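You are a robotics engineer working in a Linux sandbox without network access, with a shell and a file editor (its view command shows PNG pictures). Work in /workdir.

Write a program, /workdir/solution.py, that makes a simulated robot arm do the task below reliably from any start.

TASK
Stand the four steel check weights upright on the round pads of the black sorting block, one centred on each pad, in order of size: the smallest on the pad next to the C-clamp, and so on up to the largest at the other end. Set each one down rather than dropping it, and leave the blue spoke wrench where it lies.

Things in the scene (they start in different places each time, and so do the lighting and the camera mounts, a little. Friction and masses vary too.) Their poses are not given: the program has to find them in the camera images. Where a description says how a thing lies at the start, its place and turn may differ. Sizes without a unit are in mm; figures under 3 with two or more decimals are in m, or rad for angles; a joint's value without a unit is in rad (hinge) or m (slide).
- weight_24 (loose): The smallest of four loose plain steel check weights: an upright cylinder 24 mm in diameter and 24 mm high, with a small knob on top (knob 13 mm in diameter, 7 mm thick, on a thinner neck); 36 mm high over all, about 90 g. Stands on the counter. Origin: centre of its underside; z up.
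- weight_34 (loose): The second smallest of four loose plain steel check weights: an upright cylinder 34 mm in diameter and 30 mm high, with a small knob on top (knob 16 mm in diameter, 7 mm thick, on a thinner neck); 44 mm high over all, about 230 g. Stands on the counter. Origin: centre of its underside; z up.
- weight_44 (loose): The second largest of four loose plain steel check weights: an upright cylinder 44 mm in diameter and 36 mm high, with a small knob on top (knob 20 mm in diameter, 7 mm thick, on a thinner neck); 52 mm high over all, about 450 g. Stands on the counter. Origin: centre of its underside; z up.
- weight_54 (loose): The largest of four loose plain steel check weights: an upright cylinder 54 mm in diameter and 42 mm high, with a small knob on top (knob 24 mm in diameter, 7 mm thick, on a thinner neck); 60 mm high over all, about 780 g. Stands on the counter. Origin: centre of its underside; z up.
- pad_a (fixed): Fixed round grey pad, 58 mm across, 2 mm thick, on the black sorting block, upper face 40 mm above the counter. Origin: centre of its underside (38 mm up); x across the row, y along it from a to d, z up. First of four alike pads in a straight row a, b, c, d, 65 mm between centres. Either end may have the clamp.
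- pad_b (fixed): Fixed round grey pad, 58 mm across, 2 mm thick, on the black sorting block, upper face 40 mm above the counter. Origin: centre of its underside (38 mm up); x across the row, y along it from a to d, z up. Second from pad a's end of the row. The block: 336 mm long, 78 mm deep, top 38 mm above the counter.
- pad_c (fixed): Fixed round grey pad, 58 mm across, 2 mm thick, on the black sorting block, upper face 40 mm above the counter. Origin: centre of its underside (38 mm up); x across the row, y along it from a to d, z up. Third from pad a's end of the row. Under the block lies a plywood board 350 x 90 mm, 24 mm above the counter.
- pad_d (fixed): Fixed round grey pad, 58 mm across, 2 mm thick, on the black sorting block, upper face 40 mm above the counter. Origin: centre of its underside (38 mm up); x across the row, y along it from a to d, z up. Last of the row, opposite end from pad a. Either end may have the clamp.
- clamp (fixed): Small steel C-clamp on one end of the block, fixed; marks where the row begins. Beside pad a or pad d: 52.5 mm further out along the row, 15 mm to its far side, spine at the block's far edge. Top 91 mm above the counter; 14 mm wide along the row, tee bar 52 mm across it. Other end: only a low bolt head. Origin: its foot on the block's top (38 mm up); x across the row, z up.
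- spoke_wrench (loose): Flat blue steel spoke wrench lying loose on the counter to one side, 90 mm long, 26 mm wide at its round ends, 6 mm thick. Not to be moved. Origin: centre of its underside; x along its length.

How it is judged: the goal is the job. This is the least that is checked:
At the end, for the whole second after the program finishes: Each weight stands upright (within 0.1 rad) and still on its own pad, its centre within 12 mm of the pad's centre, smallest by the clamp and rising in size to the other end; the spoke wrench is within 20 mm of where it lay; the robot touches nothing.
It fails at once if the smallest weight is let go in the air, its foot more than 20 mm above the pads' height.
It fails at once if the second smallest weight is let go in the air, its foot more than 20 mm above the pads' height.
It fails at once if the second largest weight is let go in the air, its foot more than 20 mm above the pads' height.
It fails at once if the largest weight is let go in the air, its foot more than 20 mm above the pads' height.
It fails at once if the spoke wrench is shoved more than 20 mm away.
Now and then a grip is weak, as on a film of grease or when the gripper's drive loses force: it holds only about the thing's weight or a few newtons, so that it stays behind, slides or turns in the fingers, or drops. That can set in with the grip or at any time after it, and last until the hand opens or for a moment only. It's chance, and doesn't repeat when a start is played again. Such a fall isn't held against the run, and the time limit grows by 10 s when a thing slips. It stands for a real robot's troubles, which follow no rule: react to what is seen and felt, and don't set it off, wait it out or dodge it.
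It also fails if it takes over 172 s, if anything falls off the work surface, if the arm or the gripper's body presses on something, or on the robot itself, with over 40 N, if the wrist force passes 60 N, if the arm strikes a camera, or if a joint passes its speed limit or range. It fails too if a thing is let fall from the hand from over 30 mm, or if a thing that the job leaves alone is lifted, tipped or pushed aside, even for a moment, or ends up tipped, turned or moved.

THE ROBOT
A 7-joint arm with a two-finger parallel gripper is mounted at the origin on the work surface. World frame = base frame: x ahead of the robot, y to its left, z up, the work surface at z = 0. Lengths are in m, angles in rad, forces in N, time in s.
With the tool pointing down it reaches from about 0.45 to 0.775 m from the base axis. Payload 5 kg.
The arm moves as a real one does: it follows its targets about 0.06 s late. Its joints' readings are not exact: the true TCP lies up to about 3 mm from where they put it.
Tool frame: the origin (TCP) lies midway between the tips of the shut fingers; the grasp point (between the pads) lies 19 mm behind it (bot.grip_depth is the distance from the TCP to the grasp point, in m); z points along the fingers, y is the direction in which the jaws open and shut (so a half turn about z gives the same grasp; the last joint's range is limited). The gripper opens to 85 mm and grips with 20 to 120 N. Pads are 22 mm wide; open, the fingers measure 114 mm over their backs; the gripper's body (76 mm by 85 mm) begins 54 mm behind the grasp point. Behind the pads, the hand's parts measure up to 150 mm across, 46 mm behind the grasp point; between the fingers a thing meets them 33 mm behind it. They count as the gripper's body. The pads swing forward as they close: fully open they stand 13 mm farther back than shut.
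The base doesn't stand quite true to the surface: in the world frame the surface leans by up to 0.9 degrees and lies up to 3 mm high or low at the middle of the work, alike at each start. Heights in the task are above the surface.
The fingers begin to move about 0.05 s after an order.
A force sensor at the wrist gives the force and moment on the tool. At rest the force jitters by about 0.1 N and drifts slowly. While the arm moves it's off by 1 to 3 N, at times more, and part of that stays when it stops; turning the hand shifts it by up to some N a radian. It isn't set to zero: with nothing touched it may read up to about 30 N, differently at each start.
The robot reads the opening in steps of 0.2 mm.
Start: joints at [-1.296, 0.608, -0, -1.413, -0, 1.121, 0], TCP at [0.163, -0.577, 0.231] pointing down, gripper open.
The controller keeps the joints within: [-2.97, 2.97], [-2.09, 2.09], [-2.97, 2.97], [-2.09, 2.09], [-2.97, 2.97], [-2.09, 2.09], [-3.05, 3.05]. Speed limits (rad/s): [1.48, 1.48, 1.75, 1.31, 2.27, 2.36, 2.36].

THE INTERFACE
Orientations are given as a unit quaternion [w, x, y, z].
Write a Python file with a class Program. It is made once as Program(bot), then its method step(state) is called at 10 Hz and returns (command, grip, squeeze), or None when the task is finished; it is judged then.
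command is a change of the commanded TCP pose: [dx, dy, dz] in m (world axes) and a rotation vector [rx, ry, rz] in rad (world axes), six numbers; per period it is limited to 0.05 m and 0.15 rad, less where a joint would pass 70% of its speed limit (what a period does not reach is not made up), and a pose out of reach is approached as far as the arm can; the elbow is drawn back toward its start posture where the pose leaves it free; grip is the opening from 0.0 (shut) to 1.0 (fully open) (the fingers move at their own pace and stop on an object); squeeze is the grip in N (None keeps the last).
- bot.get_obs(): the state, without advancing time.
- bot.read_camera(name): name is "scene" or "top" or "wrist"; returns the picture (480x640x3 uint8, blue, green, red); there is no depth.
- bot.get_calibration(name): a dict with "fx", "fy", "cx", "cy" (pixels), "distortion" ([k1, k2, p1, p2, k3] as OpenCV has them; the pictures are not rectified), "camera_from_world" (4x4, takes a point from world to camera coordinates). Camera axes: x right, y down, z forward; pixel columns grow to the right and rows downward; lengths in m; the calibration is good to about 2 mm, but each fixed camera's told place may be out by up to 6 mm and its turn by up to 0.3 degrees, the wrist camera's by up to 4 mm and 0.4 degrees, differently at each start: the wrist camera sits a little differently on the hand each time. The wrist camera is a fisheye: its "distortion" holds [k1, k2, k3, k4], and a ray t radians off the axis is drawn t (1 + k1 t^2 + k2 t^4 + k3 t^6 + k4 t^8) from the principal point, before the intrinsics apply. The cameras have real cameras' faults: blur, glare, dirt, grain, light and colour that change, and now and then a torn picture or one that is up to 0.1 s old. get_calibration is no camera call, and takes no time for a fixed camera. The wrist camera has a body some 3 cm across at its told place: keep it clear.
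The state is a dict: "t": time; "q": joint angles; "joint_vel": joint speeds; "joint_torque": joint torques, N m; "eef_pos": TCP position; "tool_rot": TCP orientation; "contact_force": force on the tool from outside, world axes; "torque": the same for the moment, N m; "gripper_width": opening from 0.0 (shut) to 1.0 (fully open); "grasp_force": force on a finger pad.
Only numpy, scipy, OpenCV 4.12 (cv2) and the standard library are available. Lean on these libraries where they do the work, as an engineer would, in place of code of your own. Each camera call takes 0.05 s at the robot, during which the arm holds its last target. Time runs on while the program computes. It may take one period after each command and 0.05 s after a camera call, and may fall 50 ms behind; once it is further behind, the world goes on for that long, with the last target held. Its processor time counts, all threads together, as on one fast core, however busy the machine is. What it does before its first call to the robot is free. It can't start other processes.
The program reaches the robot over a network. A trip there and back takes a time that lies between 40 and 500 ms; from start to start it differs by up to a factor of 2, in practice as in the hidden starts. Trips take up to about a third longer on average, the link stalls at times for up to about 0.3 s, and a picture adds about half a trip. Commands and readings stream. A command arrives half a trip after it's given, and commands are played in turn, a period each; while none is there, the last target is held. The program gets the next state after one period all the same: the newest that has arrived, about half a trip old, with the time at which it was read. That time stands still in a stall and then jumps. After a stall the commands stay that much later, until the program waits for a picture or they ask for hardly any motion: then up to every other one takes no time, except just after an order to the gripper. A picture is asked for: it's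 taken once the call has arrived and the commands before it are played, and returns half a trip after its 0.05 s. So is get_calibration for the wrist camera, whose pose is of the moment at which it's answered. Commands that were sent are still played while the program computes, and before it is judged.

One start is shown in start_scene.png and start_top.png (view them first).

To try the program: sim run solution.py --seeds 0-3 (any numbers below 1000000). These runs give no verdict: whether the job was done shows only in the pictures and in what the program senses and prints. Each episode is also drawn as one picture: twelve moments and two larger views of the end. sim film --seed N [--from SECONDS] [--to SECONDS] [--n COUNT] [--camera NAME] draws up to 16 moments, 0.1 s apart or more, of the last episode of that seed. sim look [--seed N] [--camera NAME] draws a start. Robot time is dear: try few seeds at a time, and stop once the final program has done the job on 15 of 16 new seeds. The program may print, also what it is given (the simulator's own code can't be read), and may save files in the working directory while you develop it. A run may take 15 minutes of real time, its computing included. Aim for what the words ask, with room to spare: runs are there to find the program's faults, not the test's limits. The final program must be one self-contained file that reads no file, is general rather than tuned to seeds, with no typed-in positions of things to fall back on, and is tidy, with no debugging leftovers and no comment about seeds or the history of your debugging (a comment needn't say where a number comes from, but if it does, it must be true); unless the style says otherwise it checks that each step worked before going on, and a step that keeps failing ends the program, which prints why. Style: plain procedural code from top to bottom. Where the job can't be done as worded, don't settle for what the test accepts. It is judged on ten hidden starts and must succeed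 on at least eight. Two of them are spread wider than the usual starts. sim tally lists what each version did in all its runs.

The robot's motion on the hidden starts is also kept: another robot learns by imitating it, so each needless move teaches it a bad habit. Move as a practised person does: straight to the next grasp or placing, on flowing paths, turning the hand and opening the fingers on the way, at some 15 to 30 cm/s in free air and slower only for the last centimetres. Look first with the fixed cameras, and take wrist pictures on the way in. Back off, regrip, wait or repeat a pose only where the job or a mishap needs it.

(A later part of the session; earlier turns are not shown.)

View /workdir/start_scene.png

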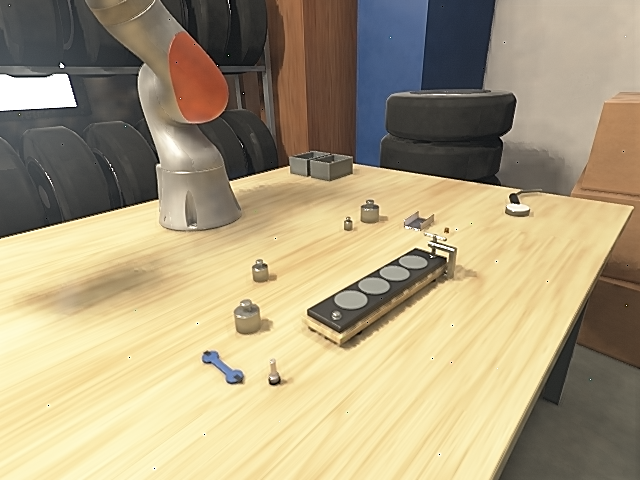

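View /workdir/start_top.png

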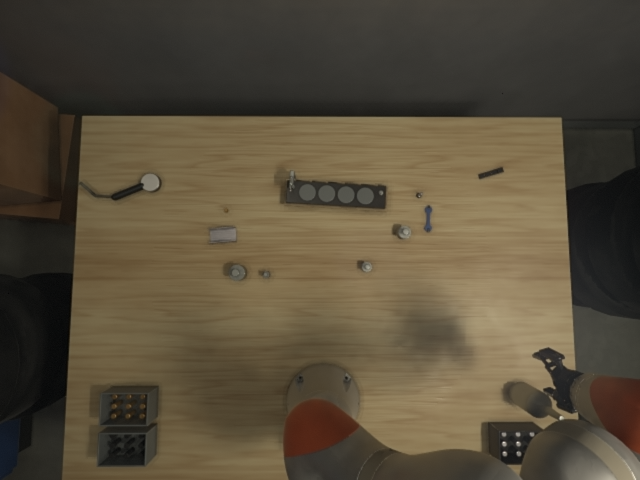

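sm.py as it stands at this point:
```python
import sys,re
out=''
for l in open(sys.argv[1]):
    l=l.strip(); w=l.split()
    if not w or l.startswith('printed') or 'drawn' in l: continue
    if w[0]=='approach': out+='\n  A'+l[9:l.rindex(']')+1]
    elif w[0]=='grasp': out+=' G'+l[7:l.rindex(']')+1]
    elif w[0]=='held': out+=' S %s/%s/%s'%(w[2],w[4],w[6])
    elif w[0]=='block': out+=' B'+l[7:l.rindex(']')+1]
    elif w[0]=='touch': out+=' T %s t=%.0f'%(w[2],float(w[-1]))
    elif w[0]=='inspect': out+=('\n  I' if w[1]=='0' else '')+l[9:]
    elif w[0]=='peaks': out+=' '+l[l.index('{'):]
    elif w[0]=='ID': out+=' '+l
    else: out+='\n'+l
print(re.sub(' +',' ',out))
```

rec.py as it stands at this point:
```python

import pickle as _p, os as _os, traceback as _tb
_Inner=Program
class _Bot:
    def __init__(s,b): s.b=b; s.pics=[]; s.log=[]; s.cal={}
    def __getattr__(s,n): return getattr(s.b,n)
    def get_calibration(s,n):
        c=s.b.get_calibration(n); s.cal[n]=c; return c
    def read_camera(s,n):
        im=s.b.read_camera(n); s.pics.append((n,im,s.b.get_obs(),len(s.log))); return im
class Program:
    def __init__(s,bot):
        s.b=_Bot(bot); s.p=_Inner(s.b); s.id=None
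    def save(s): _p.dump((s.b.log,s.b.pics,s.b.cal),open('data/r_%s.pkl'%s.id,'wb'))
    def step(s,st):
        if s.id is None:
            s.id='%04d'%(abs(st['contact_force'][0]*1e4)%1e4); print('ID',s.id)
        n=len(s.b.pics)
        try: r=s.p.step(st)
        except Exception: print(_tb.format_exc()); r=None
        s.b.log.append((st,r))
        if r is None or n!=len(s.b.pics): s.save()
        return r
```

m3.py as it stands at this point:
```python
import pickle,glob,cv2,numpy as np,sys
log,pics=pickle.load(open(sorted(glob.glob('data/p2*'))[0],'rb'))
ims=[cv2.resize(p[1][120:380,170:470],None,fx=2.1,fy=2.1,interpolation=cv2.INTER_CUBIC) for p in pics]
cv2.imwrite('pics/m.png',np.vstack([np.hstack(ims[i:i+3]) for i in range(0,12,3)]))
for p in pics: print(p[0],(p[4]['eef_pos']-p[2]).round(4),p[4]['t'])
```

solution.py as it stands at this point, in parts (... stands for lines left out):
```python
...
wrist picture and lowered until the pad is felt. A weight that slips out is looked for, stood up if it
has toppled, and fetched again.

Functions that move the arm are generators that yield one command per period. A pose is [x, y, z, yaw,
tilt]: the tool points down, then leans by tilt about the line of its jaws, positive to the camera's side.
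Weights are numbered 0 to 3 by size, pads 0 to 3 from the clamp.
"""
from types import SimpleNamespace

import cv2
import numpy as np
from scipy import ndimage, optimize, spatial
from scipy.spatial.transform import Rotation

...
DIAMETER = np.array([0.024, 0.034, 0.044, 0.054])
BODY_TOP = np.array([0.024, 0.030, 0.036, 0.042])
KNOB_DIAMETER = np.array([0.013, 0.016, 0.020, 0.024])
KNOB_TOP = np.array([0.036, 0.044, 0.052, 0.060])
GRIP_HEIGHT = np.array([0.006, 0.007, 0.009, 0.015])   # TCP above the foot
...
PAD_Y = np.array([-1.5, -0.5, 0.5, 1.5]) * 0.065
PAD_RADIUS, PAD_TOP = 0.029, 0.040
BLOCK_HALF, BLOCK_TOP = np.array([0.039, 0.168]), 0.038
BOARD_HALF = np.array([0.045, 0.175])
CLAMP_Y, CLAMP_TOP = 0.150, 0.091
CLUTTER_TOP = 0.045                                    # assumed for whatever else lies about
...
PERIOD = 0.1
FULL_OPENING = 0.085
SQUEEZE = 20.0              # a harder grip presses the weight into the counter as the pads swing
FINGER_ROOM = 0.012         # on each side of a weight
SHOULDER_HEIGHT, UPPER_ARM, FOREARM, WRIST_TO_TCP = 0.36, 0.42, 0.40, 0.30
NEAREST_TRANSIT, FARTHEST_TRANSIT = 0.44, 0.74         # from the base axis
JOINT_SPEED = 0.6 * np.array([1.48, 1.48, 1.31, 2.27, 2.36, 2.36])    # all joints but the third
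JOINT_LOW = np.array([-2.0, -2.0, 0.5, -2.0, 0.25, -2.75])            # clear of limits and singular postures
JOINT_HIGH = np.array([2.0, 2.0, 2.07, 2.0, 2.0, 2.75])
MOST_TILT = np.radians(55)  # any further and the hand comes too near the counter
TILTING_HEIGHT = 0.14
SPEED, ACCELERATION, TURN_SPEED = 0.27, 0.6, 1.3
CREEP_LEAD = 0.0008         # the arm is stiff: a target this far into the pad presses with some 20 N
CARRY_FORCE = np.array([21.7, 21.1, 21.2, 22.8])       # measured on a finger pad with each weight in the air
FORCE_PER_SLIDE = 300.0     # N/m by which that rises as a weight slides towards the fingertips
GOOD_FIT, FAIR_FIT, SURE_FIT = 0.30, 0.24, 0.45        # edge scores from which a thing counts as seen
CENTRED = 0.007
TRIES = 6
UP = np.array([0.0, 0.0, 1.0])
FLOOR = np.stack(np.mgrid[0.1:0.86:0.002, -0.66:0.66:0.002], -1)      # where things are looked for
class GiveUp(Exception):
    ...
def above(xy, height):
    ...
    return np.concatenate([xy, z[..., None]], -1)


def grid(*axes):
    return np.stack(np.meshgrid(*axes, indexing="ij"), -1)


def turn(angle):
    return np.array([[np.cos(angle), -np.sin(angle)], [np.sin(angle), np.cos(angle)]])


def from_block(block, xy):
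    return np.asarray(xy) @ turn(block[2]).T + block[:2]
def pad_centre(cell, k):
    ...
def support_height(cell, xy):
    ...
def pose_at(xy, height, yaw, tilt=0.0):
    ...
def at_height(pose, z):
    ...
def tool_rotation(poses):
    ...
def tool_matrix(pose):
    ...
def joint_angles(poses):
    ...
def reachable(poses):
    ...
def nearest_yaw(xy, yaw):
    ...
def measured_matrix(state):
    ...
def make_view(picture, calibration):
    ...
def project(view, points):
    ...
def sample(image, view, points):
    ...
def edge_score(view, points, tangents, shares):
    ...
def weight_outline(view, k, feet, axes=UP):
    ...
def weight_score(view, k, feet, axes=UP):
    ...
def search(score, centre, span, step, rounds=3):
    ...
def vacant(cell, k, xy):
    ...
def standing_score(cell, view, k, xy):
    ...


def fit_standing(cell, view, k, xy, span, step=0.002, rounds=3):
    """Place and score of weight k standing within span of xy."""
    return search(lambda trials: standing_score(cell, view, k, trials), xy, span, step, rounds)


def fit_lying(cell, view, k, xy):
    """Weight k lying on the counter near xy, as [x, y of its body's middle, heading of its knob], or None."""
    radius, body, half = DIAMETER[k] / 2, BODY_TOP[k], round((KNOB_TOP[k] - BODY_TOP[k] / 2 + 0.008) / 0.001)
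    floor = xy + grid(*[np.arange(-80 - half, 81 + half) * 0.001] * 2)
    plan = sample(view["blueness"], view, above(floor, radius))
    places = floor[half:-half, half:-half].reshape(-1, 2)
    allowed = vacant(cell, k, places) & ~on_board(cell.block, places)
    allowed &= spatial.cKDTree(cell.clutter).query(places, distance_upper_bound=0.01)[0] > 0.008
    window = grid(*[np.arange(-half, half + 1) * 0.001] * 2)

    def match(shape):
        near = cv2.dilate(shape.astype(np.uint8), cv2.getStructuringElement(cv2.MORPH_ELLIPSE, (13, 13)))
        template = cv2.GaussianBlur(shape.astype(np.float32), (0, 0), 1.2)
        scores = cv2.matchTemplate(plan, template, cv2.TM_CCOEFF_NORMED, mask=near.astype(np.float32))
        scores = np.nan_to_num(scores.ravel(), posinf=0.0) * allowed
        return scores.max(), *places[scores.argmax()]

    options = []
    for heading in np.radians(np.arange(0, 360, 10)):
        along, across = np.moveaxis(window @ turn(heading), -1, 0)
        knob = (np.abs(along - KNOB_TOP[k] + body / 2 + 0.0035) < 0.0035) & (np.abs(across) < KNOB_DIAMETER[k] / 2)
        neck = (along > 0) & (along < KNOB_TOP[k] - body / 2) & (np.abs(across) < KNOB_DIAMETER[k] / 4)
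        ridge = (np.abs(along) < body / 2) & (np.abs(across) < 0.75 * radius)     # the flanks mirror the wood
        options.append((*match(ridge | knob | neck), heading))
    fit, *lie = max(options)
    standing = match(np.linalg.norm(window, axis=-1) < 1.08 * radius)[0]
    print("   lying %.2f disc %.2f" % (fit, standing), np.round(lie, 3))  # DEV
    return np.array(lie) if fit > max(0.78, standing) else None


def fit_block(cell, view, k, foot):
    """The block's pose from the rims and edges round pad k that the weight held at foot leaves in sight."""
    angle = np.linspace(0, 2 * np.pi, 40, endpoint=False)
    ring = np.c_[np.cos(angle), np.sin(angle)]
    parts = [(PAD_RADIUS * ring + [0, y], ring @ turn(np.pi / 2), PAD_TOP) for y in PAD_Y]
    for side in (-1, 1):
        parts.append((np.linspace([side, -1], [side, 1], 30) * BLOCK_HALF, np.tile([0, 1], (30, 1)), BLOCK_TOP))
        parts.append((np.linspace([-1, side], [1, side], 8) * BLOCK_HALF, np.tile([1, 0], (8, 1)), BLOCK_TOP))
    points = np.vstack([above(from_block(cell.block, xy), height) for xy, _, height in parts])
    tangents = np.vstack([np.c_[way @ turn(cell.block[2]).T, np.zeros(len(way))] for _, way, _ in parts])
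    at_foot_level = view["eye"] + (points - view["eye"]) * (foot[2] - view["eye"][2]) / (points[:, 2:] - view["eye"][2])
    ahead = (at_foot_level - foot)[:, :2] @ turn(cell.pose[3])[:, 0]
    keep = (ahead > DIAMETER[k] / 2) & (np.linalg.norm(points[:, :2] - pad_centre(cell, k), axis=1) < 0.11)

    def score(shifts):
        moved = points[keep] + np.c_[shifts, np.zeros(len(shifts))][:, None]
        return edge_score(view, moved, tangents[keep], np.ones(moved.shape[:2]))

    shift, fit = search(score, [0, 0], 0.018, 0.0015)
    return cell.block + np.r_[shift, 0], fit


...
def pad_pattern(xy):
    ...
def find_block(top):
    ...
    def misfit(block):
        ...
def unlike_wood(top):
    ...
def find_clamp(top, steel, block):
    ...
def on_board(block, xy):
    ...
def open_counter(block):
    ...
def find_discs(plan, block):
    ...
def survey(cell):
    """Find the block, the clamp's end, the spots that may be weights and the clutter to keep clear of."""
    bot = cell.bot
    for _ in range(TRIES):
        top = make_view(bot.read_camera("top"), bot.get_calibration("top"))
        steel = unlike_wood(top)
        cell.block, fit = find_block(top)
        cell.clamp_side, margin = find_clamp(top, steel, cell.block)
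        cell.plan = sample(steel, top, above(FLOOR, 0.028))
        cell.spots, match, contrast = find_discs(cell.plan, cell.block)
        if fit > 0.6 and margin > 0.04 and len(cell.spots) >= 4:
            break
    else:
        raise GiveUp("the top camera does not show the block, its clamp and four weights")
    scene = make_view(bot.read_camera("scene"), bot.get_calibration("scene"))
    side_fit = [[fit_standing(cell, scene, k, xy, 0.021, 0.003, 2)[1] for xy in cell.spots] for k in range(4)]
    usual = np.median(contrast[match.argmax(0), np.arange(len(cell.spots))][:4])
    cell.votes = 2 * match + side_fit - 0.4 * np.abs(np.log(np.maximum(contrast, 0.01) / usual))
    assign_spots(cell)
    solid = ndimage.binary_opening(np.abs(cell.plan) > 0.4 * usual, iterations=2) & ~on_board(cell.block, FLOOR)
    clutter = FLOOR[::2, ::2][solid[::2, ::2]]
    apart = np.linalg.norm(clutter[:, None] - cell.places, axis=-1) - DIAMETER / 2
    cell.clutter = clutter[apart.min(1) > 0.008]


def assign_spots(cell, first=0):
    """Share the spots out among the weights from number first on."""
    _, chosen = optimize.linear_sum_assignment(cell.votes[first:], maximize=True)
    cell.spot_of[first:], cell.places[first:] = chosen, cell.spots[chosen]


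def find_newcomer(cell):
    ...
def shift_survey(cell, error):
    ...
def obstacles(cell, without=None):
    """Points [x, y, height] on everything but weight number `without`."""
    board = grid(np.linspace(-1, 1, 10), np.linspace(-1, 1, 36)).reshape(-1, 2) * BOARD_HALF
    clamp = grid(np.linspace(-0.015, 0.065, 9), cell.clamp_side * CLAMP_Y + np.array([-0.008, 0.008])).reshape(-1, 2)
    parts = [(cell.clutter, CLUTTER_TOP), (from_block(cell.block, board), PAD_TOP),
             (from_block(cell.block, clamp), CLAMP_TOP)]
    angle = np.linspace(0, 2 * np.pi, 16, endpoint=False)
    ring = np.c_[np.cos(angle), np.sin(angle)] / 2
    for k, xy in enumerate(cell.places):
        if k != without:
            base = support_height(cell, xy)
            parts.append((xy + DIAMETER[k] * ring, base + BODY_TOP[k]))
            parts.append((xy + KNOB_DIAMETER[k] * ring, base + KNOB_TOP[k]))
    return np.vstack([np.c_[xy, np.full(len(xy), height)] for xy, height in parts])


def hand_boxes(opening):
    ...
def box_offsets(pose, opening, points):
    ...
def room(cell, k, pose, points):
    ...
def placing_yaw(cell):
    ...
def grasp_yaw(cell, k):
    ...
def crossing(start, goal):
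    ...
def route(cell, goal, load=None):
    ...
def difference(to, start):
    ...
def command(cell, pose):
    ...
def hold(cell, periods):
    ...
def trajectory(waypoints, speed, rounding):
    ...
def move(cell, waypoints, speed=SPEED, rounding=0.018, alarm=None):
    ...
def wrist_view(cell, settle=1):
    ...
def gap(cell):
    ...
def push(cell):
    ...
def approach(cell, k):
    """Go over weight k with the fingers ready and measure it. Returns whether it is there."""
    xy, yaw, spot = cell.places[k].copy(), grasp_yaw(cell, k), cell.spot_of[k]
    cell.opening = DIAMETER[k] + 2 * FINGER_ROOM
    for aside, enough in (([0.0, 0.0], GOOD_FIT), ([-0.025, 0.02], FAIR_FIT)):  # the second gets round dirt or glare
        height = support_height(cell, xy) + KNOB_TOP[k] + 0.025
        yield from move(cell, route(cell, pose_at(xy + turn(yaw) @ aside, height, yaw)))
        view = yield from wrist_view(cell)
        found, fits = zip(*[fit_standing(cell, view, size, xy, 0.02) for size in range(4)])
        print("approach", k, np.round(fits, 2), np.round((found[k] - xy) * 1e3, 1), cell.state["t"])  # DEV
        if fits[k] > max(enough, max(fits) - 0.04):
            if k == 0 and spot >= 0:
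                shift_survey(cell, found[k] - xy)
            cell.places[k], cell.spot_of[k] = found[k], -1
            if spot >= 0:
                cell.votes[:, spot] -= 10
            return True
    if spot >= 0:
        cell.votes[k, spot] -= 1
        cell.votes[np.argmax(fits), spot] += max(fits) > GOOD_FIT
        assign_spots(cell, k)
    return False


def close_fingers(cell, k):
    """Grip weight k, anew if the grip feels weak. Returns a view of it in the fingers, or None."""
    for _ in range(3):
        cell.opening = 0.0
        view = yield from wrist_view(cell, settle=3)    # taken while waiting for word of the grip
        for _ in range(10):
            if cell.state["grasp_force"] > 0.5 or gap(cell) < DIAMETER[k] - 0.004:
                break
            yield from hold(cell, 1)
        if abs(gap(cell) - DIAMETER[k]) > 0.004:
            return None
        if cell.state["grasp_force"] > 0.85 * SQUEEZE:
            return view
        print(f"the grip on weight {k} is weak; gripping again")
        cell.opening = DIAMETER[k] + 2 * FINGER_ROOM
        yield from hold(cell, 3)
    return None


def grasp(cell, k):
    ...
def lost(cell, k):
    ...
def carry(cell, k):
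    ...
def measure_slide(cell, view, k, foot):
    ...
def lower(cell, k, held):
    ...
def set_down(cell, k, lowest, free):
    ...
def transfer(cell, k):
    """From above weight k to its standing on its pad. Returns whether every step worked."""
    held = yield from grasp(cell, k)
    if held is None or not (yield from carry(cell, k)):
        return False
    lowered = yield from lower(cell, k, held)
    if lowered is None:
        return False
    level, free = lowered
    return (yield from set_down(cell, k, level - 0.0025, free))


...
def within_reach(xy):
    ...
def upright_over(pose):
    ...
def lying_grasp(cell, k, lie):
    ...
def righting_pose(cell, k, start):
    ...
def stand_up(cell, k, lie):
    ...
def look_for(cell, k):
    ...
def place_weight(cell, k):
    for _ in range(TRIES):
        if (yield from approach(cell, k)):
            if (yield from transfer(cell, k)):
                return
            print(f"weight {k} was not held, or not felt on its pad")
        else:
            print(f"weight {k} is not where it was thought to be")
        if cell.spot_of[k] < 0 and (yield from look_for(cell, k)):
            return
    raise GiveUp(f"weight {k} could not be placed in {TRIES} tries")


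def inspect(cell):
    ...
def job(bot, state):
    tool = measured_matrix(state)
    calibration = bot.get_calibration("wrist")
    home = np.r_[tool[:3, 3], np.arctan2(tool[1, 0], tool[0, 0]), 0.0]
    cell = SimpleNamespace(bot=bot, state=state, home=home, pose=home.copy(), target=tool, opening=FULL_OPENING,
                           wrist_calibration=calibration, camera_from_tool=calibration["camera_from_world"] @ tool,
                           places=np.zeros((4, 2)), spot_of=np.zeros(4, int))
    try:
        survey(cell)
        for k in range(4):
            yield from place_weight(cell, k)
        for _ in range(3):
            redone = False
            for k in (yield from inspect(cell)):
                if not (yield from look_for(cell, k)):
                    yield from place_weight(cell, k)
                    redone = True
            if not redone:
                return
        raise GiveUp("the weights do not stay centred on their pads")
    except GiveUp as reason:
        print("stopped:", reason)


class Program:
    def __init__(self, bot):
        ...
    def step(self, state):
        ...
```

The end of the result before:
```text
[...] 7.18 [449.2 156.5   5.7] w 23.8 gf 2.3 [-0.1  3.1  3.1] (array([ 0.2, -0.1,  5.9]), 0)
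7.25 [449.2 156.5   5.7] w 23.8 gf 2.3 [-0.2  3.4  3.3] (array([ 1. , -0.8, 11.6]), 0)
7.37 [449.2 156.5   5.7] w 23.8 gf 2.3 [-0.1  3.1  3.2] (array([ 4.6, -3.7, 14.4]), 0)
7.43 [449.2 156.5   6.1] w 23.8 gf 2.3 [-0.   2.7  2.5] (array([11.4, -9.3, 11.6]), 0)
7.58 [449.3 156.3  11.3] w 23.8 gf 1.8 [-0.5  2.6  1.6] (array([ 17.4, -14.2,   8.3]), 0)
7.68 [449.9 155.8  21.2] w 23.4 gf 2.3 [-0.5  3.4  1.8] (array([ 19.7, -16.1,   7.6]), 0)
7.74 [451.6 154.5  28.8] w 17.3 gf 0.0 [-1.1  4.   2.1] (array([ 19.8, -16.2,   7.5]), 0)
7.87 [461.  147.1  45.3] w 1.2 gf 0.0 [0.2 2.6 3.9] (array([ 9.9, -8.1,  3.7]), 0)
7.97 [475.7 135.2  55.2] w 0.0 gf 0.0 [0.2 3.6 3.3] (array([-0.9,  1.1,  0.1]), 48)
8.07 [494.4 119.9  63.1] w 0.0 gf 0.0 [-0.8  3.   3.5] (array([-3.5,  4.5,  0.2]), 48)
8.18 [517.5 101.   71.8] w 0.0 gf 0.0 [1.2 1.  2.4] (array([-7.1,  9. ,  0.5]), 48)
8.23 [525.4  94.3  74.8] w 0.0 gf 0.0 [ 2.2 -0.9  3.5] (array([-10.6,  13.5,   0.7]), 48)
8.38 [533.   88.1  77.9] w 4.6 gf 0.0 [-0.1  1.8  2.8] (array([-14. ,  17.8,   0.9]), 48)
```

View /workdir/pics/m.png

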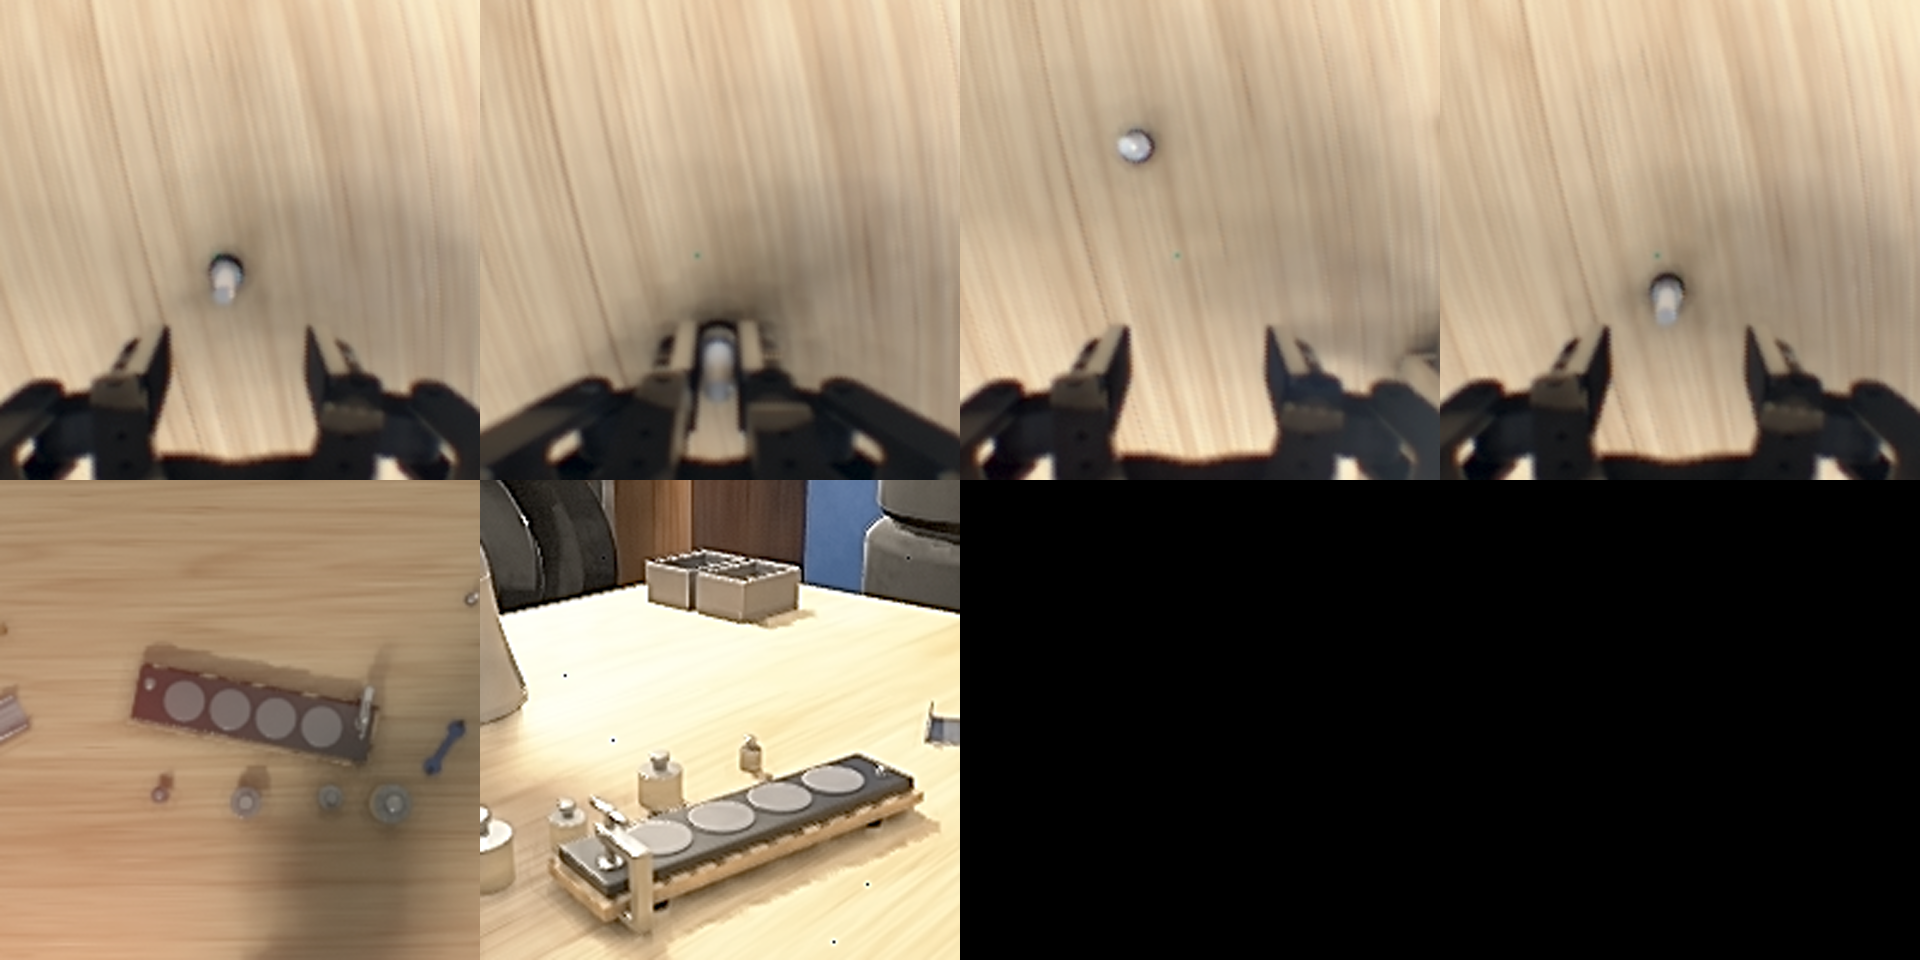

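```bash
cd /workdir; cat > t11.py <<'E'
import pickle,glob,sys
import numpy as np
np.set_printoptions(precision=2,suppress=True,linewidth=220)
src=open('solution.py').read().replace("    assign_spots(cell)\n    solid","    cell.dbg=(match,contrast/usual,np.array(side_fit));assign_spots(cell)\n    solid")
M={};exec(src,M)
class B:
    def __init__(s,f):
        d=pickle.load(open(f,'rb'))
        if isinstance(d,dict): s.p={n:d[n][0] for n in('top','scene')};s.c={n:d[n+'_cal'] for n in s.p}
        else: s.p={n:[p[1] for p in d[1] if p[0]==n][0] for n in('top','scene')};s.c=d[2]
    def read_camera(s,n): return s.p[n]
    def get_calibration(s,n): return s.c[n]
for f in sorted(glob.glob('data/r_*')):
    c=M['SimpleNamespace'](bot=B(f),places=np.zeros((4,2)),spot_of=np.zeros(4,int));M['survey'](c)
    o=''
    js=[c.spot_of[0]]+sorted([j for j in range(len(c.spots)) if j not in c.spot_of],key=lambda j:-c.votes[0,j])[:2]
    for j in js: o+=' | r%.2f m%.2f c%.2f s%.2f v%.2f'%(np.hypot(*c.spots[j]),*[a[0,j] for a in c.dbg],c.votes[0,j])
    print(f[7:11],o)
E
python3 t11.py
cat > t12.py <<'E'
import pickle,glob
from solution import *
np.set_printoptions(precision=2,suppress=True,linewidth=220)
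for f in sorted(glob.glob('data/r_*')):
    log,pics,cal=pickle.load(open(f,'rb'));X=cal['wrist']['camera_from_world']@measured_matrix(log[0][0]);o=''
    c=SimpleNamespace(block=np.array([9,9,0]))
    for a,b in zip(pics,pics[1:]):
        if a[0]==b[0]=='wrist' and b[2]['eef_pos'][2]<.02 and a[2]['grasp_force']==0 and np.linalg.norm(a[2]['eef_pos'][:2]-b[2]['eef_pos'][:2])<.03:
            k=int(round((a[2]['gripper_width']*85-48)/10));v=make_view(a[1],dict(cal['wrist'],camera_from_world=X@np.linalg.inv(measured_matrix(a[2]))))
            xy,fit=fit_standing(c,v,k,b[2]['eef_pos'][:2],.004)
            an=np.linspace(0,2*np.pi,24,endpoint=False);ring=np.c_[np.cos(an),np.sin(an)][None]*DIAMETER[k]/2
            i,out=[sample(v['blueness'],v,above(xy+ring*s+d*ring/DIAMETER[k]*2,BODY_TOP[k])) for s,d in((1,-.003),(1,.005))]
            ii=sample(v['blueness'],v,above(xy+ring*.3,BODY_TOP[k]))
            o+=' %d:%.2f %.2f/%.2f'%(k,fit,np.percentile(i-out,30),np.median(ii)-np.median(out))
            if k==0: o+='(gf%.0f)'%b[2]['grasp_force']
    print(f[7:11],o)
E
python3 t12.py
```

```text
0098  | r0.59 m0.98 c0.71 s0.46 v2.28 | r0.75 m0.93 c0.39 s0.18 v1.68 | r0.71 m0.86 c1.85 s0.14 v1.61
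0267  | r0.52 m0.96 c0.77 s0.35 v2.17 | r0.65 m0.86 c1.20 s0.22 v1.86 | r0.69 m0.84 c1.12 s0.18 v1.82
0780  | r0.49 m0.96 c1.00 s0.32 v2.25 | r0.76 m0.94 c0.43 s0.06 v1.62 | r0.65 m0.85 c2.22 s0.13 v1.51
1881  | r0.78 m0.90 c0.44 s0.16 v1.63 | r0.45 m0.83 c0.51 s0.24 v1.63 | r0.60 m0.81 c1.87 s0.19 v1.56
2139  | r0.59 m0.98 c0.94 s0.34 v2.27 | r0.78 m0.92 c0.53 s0.09 v1.67 | r0.70 m0.84 c2.36 s0.16 v1.50
2259  | r0.57 m0.98 c0.73 s0.38 v2.21 | r0.61 m0.85 c2.08 s0.19 v1.61 | r0.66 m0.87 c2.11 s0.16 v1.59
2325  | r0.52 m0.98 c0.73 s0.33 v2.16 | r0.64 m0.87 c1.86 s0.15 v1.63 | r0.59 m0.87 c1.86 s0.12 v1.60
2608  | r0.44 m0.98 c0.83 s0.30 v2.17 | r0.74 m0.93 c0.38 s0.17 v1.64 | r0.73 m0.81 c1.69 s0.16 v1.56
3545  | r0.49 m0.94 c0.77 s0.27 v2.05 | r0.65 m0.84 c1.57 s0.15 v1.64 | r0.62 m0.83 c1.53 s0.12 v1.61
5041  | r0.52 m0.96 c0.70 s0.30 v2.08 | r0.59 m0.82 c1.99 s0.21 v1.57 | r0.61 m0.80 c1.77 s0.12 v1.50
5362  | r0.47 m0.97 c0.95 s0.21 v2.12 | r0.72 m0.92 c0.47 s0.10 v1.65 | r0.67 m0.84 c1.91 s0.22 v1.64
5573  | r0.57 m0.98 c0.82 s0.24 v2.12 | r0.67 m0.83 c1.33 s0.17 v1.72 | r0.79 m0.90 c0.42 s0.08 v1.53
5914  | r0.50 m0.95 c0.73 s0.26 v2.04 | r0.66 m0.80 c1.94 s0.16 v1.50 | r0.64 m0.80 c1.88 s0.09 v1.44
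5943  | r0.49 m0.97 c0.86 s0.33 v2.20 | r0.70 m0.85 c2.08 s0.24 v1.66 | r0.67 m0.85 c2.04 s0.21 v1.63
6226  | r0.52 m0.97 c0.91 s0.25 v2.16 | r0.71 m0.94 c0.50 s0.08 v1.69 | r0.60 m0.86 c2.35 s0.16 v1.53
6391  | r0.50 m0.98 c0.78 s0.29 v2.15 | r0.68 m0.85 c1.74 s0.15 v1.62 | r0.64 m0.85 c1.77 s0.14 v1.61
7173  | r0.47 m0.97 c0.89 s0.27 v2.16 | r0.67 m0.84 c2.37 s0.24 v1.58 | r0.63 m0.84 c2.24 s0.18 v1.54
7725  | r0.47 m0.96 c0.82 s0.31 v2.16 | r0.78 m0.93 c0.46 s0.18 v1.73 | r0.63 m0.85 c2.03 s0.13 v1.54
7740  | r0.51 m0.97 c0.91 s0.22 v2.13 | r0.63 m0.87 c1.90 s0.17 v1.67 | r0.68 m0.88 c2.00 s0.14 v1.61
7752  | r0.42 m0.97 c0.94 s0.26 v2.17 | r0.67 m0.85 c2.04 s0.15 v1.56 | r0.63 m0.87 c2.10 s0.11 v1.55
8126  | r0.59 m0.96 c0.77 s0.43 v2.24 | r0.70 m0.93 c0.45 s0.14 v1.68 | r0.64 m0.85 c2.00 s0.24 v1.66
8814  | r0.54 m0.96 c0.95 s0.26 v2.16 | r0.70 m0.85 c2.07 s0.19 v1.59 | r0.64 m0.83 c2.11 s0.21 v1.57
8968  | r0.43 m0.97 c0.77 s0.30 v2.13 | r0.72 m0.86 c1.35 s0.16 v1.77 | r0.69 m0.82 c1.11 s0.13 v1.72
9128  | r0.50 m0.96 c0.98 s0.30 v2.22 | r0.63 m0.81 c1.76 s0.16 v1.56 | r0.61 m0.80 c1.52 s0.13 v1.56
9142  | r0.46 m0.98 c0.91 s0.25 v2.17 | r0.63 m0.85 c1.92 s0.22 v1.67 | r0.68 m0.86 c1.89 s0.13 v1.60
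9392  | r0.43 m0.99 c0.96 s0.36 v2.32 | r0.67 m0.83 c1.09 s0.15 v1.77 | r0.62 m0.84 c1.25 s0.11 v1.70
9629  | r0.48 m0.97 c0.84 s0.27 v2.14 | r0.72 m0.87 c1.68 s0.13 v1.67 | r0.67 m0.86 c1.73 s0.15 v1.66
9651  | r0.52 m0.94 c0.89 s0.29 v2.13 | r0.70 m0.94 c0.53 s0.10 v1.72 | r0.66 m0.83 c2.21 s0.23 v1.58
0098  0:0.50 0.23/0.29(gf22) 1:0.44 0.18/0.23 2:0.45 0.20/0.26 3:0.46 0.19/0.26
0267  0:0.43 0.16/0.21(gf22) 0:0.46 0.21/0.27(gf22) 1:0.47 0.17/0.23 1:0.47 0.19/0.22 2:0.61 0.22/0.30 2:0.62 0.21/0.33 3:0.60 0.24/0.32 3:0.60 0.23/0.29
0780  0:0.47 0.32/0.40(gf22) 1:0.48 0.24/0.32 2:0.52 0.28/0.34 3:0.49 0.26/0.39
1881  0:0.32 0.07/0.24(gf20) 0:0.33 0.04/0.21(gf20) 0:0.32 0.07/0.18(gf20) 0:0.31 0.07/0.19(gf20) 0:0.31 0.08/0.19(gf20) 0:0.32 0.06/0.20(gf20)
2139  0:0.51 0.25/0.28(gf22) 0:0.52 0.26/0.30(gf22) 1:0.56 0.29/0.37 2:0.51 0.20/0.29 3:0.55 0.23/0.32
2259  0:0.47 0.27/0.33(gf22) 1:0.50 0.33/0.39 2:0.52 0.28/0.35 3:0.61 0.31/0.37
2325  0:0.43 0.27/0.32(gf22) 1:0.47 0.27/0.35 2:0.50 0.31/0.38 3:0.50 0.31/0.36
2608  0:0.55 0.35/0.40(gf22) 1:0.54 0.33/0.41 2:0.60 0.35/0.46 3:0.52 0.33/0.41
3545  0:0.53 0.28/0.32(gf22) 1:0.54 0.24/0.30 2:0.53 0.27/0.33 3:0.56 0.26/0.34
5041  0:0.55 0.25/0.27(gf22) 1:0.56 0.33/0.37 2:0.53 0.31/0.37 3:0.59 0.30/0.34
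5362  0:0.46 0.28/0.31(gf22) 1:0.45 0.25/0.32 2:0.49 0.24/0.29 3:0.51 0.28/0.34
5573  0:0.36 0.13/0.17(gf22) 1:0.42 0.13/0.19 2:0.38 0.05/0.09 3:0.39 0.06/0.11
5914  0:0.46 0.24/0.28(gf22) 1:0.49 0.26/0.30 2:0.49 0.23/0.28 3:0.57 0.25/0.32
5943  0:0.43 0.28/0.31(gf22) 1:0.47 0.28/0.31 2:0.46 0.15/0.21 3:0.53 0.30/0.35
6226  0:0.41 0.30/0.33(gf22) 1:0.45 0.25/0.31 2:0.48 0.27/0.34 3:0.58 0.27/0.32
6391  0:0.53 0.30/0.32(gf22) 1:0.55 0.30/0.38 2:0.57 0.30/0.40 3:0.59 0.34/0.44
7173  0:0.48 0.17/0.25(gf22) 1:0.38 0.05/0.12 2:0.51 0.12/0.29 3:0.62 0.26/0.34
7725  0:0.52 0.20/0.24(gf22) 1:0.55 0.18/0.27 2:0.52 0.21/0.27 3:0.45 0.21/0.29
7740  0:0.54 0.28/0.38(gf22) 0:0.47 0.29/0.36(gf22) 0:0.46 0.31/0.37(gf22) 1:0.50 0.29/0.36 1:0.41 0.28/0.36 2:0.55 0.30/0.39 2:0.51 0.32/0.39 3:0.51 0.24/0.36 3:0.50 0.29/0.37
7752  0:0.57 0.34/0.40(gf22) 1:0.56 0.30/0.35 2:0.59 0.30/0.37 3:0.59 0.33/0.38
8126  0:0.53 0.22/0.28(gf22) 1:0.60 0.23/0.29 2:0.58 0.26/0.32 3:0.49 0.21/0.28
8814  0:0.56 0.25/0.29(gf22) 0:0.49 0.29/0.38(gf22) 0:0.52 0.31/0.34(gf22) 1:0.59 0.34/0.37
8968  0:0.49 0.32/0.38(gf22) 1:0.56 0.31/0.36 2:0.57 0.33/0.36 3:0.60 0.31/0.37
9128  0:0.54 0.32/0.37(gf22) 0:0.54 0.31/0.36(gf22) 1:0.57 0.28/0.37 1:0.58 0.31/0.38 2:0.50 0.34/0.41 2:0.55 0.30/0.36 3:0.60 0.34/0.40 3:0.56 0.28/0.34
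9142  0:0.48 0.33/0.41(gf22) 0:0.42 0.31/0.34(gf22) 1:0.49 0.27/0.37
9392  0:0.43 0.31/0.38(gf22) 1:0.49 0.29/0.39 2:0.50 0.29/0.38 3:0.50 0.28/0.39
9629  0:0.55 0.33/0.42(gf22) 0:0.54 0.37/0.41(gf22) 1:0.57 0.36/0.41 2:0.53 0.38/0.44 3:0.55 0.35/0.43
9651  0:0.54 0.29/0.33(gf22) 1:0.54 0.26/0.36 2:0.56 0.31/0.36 3:0.51 0.23/0.32
```

```bash
cd /workdir; python3 - <<'E'
s=open('solution.py').read()
def rep(a,b,n=1):
    global s
    assert s.count(a)==n,(s.count(a),a); s=s.replace(a,b)
def section(a,b,new):
    global s
    i=s.index(a);j=s.index(b,i); s=s[:i]+new+s[j:]
rep('2 * match + side_fit -','2 * match + 2 * np.array(side_fit) -')
rep('def fit_lying','''def is_smallest_weight(view, xy):
    """Tell it from other small things: its top is steel grey, not blue, right out to its rim."""
    radii = DIAMETER[0] / 2 + np.array([-0.0085, -0.003, 0.005])
    middle, rim, outside = sample(view["blueness"], view, above(xy + radii[:, None, None] * circle(24), BODY_TOP[0]))
    contrast = np.median(middle) - np.median(outside)
    print("   smallest %.2f %.2f" % (contrast, np.percentile(rim - outside, 30) / contrast))  # DEV
    return contrast < 0.58 and np.percentile(rim - outside, 30) > 0.52 * contrast


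def fit_lying''')
rep('def turn(angle):','''def circle(count):
    angle = np.linspace(0, 2 * np.pi, count, endpoint=False)
    return np.c_[np.cos(angle), np.sin(angle)]


def turn(angle):''')
rep('''    angle = np.linspace(0, 2 * np.pi, 40, endpoint=False)
    ring = np.c_[np.cos(angle), np.sin(angle)]
''','''    ring = circle(40)
''')
rep('''    angle = np.linspace(0, 2 * np.pi, 16, endpoint=False)
    ring = np.c_[np.cos(angle), np.sin(angle)] / 2
''','''    ring = circle(16) / 2
''')
section('        if fits[k] > max(enough','def close_fingers','''        if fits[k] > max(enough, max(fits) - 0.04) and (k > 0 or spot < 0 or is_smallest_weight(view, found[k])):
            if k == 0 and spot >= 0:
                shift_survey(cell, found[k] - xy)
            cell.places[k] = found[k]
            return True
    if spot >= 0 and np.argmax(fits) > k and max(fits) > GOOD_FIT:
        cell.votes[np.argmax(fits), spot] += 1
    return False


''')
rep('''        for _ in range(10):
            if cell.state["grasp_force"] > 0.5 or gap(cell) < DIAMETER[k] - 0.004:
                break
            yield from hold(cell, 1)
''','''        for _ in range(10):
            yield from hold(cell, 1)
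            if cell.state["grasp_force"] > 0.5 or gap(cell) < DIAMETER[k] - 0.004:
                break
''')
rep('''    held = yield from grasp(cell, k)
    if held is None or not (yield from carry(cell, k)):
        return False
''','''    held = yield from grasp(cell, k)
    if held is None:
        return False
    if cell.spot_of[k] >= 0:
        cell.votes[:, cell.spot_of[k]] -= 10
        cell.spot_of[k] = -1
    if not (yield from carry(cell, k)):
        return False
''')
rep('''        if cell.spot_of[k] < 0 and (yield from look_for(cell, k)):
            return
''','''        if cell.spot_of[k] >= 0:                        # never yet held: the spot may be something else
            cell.votes[k, cell.spot_of[k]] -= 0.7
            assign_spots(cell, k)
        elif (yield from look_for(cell, k)):
            return
''')
rep('''    """Share the spots out among the weights from number first on."""''','''    """Share the spots out among the weights from number first on. A weight's spot is -1 once it has been held."""''')
rep('''    xy, yaw, spot = cell.places[k].copy(), grasp_yaw(cell, k), cell.spot_of[k]
''','''    xy, yaw, spot = cell.places[k].copy(), grasp_yaw(cell, k), cell.spot_of[k]
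''')
open('solution.py','w').write(s)
E
python3 t11.py | awk '{print $1,$7,$13,$19}' | paste - - - -
cat > plot.py <<'E'
import pickle,sys,numpy as np,cv2
log,pics,cal=pickle.load(open('data/r_%s.pkl'%sys.argv[1],'rb'))
S=sorted([s for s,_ in log]+[p[2] for p in pics],key=lambda s:s['t']);t,i=np.unique([s['t'] for s in S],return_index=True);P=np.array([S[j]['eef_pos'] for j in i]);W=np.array([S[j]['gripper_width'] for j in i]);Q=np.array([S[j]['q'][6] for j in i])
im=np.full((900,1900,3),255,np.uint8);sx=1900/t[-1]
v=np.linalg.norm(np.diff(P,axis=0),axis=1)/np.diff(t)
for tt,y,c in((t,300-P[:,2]*1200,(255,0,0)),((t[1:]+t[:-1])/2,300-v*900,(0,0,255)),(t,400-W*90,(0,120,0)),(t,430-Q*25,(0,0,0))): cv2.polylines(im,[np.c_[tt*sx,y].astype(np.int32)],False,c)
cv2.polylines(im,[np.c_[600-P[:,1]*800,1080-P[:,0]*800].astype(np.int32)],False,(0,0,0))
cv2.polylines(im,[np.c_[1550-P[:,1]*550,880-P[:,2]*1500].astype(np.int32)],False,(0,0,0))
cv2.imwrite('pics/m.png',im)
E
python3 plot.py 8968
cat > wrong.py <<'E'

_s=survey
def survey(cell):
    _s(cell)
    for j in range(len(cell.spots)):
        if j not in cell.spot_of: cell.votes[0,j]+=.62
    assign_spots(cell); print(cell.spots.round(2).tolist(),cell.votes[0].round(2))
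E
cat solution.py wrong.py rec.py > devw.py; sim run devw.py --seeds 103 > o.txt; python3 sm.py o.txt
```

View /workdir/pics/m.png

```text
0098 v2.74 v1.86 v1.75	0267 v2.51 v2.08 v1.99	0780 v2.56 v1.68 v1.65	1881 v1.87 v1.79 v1.75
2139 v2.61 v1.77 v1.67	2259 v2.59 v1.81 v1.75	2325 v2.49 v1.78 v1.72	2608 v2.47 v1.80 v1.71
3545 v2.32 v1.79 v1.72	5041 v2.38 v1.78 v1.62	5362 v2.33 v1.86 v1.81	5573 v2.36 v1.89 v1.61
5914 v2.31 v1.67 v1.53	5943 v2.53 v1.90 v1.84	6226 v2.42 v1.77 v1.69	6391 v2.44 v1.76 v1.75
7173 v2.43 v1.81 v1.72	7725 v2.47 v1.91 v1.66	7740 v2.35 v1.84 v1.75	7752 v2.42 v1.70 v1.66
8126 v2.67 v1.90 v1.82	8814 v2.42 v1.79 v1.78	8968 v2.43 v1.92 v1.86	9128 v2.52 v1.72 v1.68
9142 v2.42 v1.88 v1.73	9392 v2.68 v1.93 v1.81	9629 v2.40 v1.81 v1.80	9651 v2.42 v1.82 v1.81

seed 103: ran (54.48 s, 0.78 s of it while the program computed) {'wrist_N': 24.71, 'joint_speed': 0.59} ID 1881
[[0.42, -0.21], [0.43, -0.12], [0.42, -0.0], [0.71, -0.33], [0.43, 0.12], [0.52, -0.3], [0.47, -0.27]] [1.4 2.11 1.8 2.41 1.87 2.37 2.17]
 A0 [0.32 0.17 0.16 0.11] [ 0.9 -12. ]
smallest 0.24 0.25
 A0 [0.44 0.28 0.18 0.12] [ 1.5 -12.8]
smallest 0.31 0.30
weight 0 is not where it was thought to be
 A0 [0.41 0.16 0.16 0.17] [ 1.4 -20.5]
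smallest 0.84 0.67
 A0 [0.45 0.22 0.14 0.16] [ 3.5 -18.8]
smallest 0.81 0.71
weight 0 is not where it was thought to be
 A0 [0.39 0.16 0.16 0.13] [ -4.8 -16.3]
smallest 0.89 0.72
 A0 [0.42 0.2 0.17 0.13] [ -2.5 -13.5]
smallest 0.87 0.64
weight 0 is not where it was thought to be
 A0 [0.42 0.21 0.21 0.12] [ -3.7 -10.5]
smallest 0.30 0.83 G 0.44 [ 0.2 -2.6] S 1.2/-0.5/0.27 B 0.63 [1.6 3.8] T -0.2 t=23
 A1 [0.35 0.47 0.26 0.21] [-0.8 2.8] G 0.49 [ 1. -2.2] S 1.1/-1.4/0.35 B 0.77 [-0.2 -0.8] T -0.2 t=32
 A2 [0.26 0.34 0.49 0.26] [1.2 2. ] G 0.40 [-1.2 -2.6] S 0.7/-0.5/0.42 B 0.75 [0. 0.4] T -0.2 t=40
 A3 [0.27 0.32 0.37 0.56] [1.2 4.8] G 0.50 [-1.4 -2.4] S 1.7/-0.8/0.49 B 0.76 [0. 0.] T 0.1 t=51
 I 0.44 [0.5 0.8] 0.56 [-0.3 -0.8] 0.56 [-1.2 -1.2] 0.51 [-0.8 -1.5]
1 run
```

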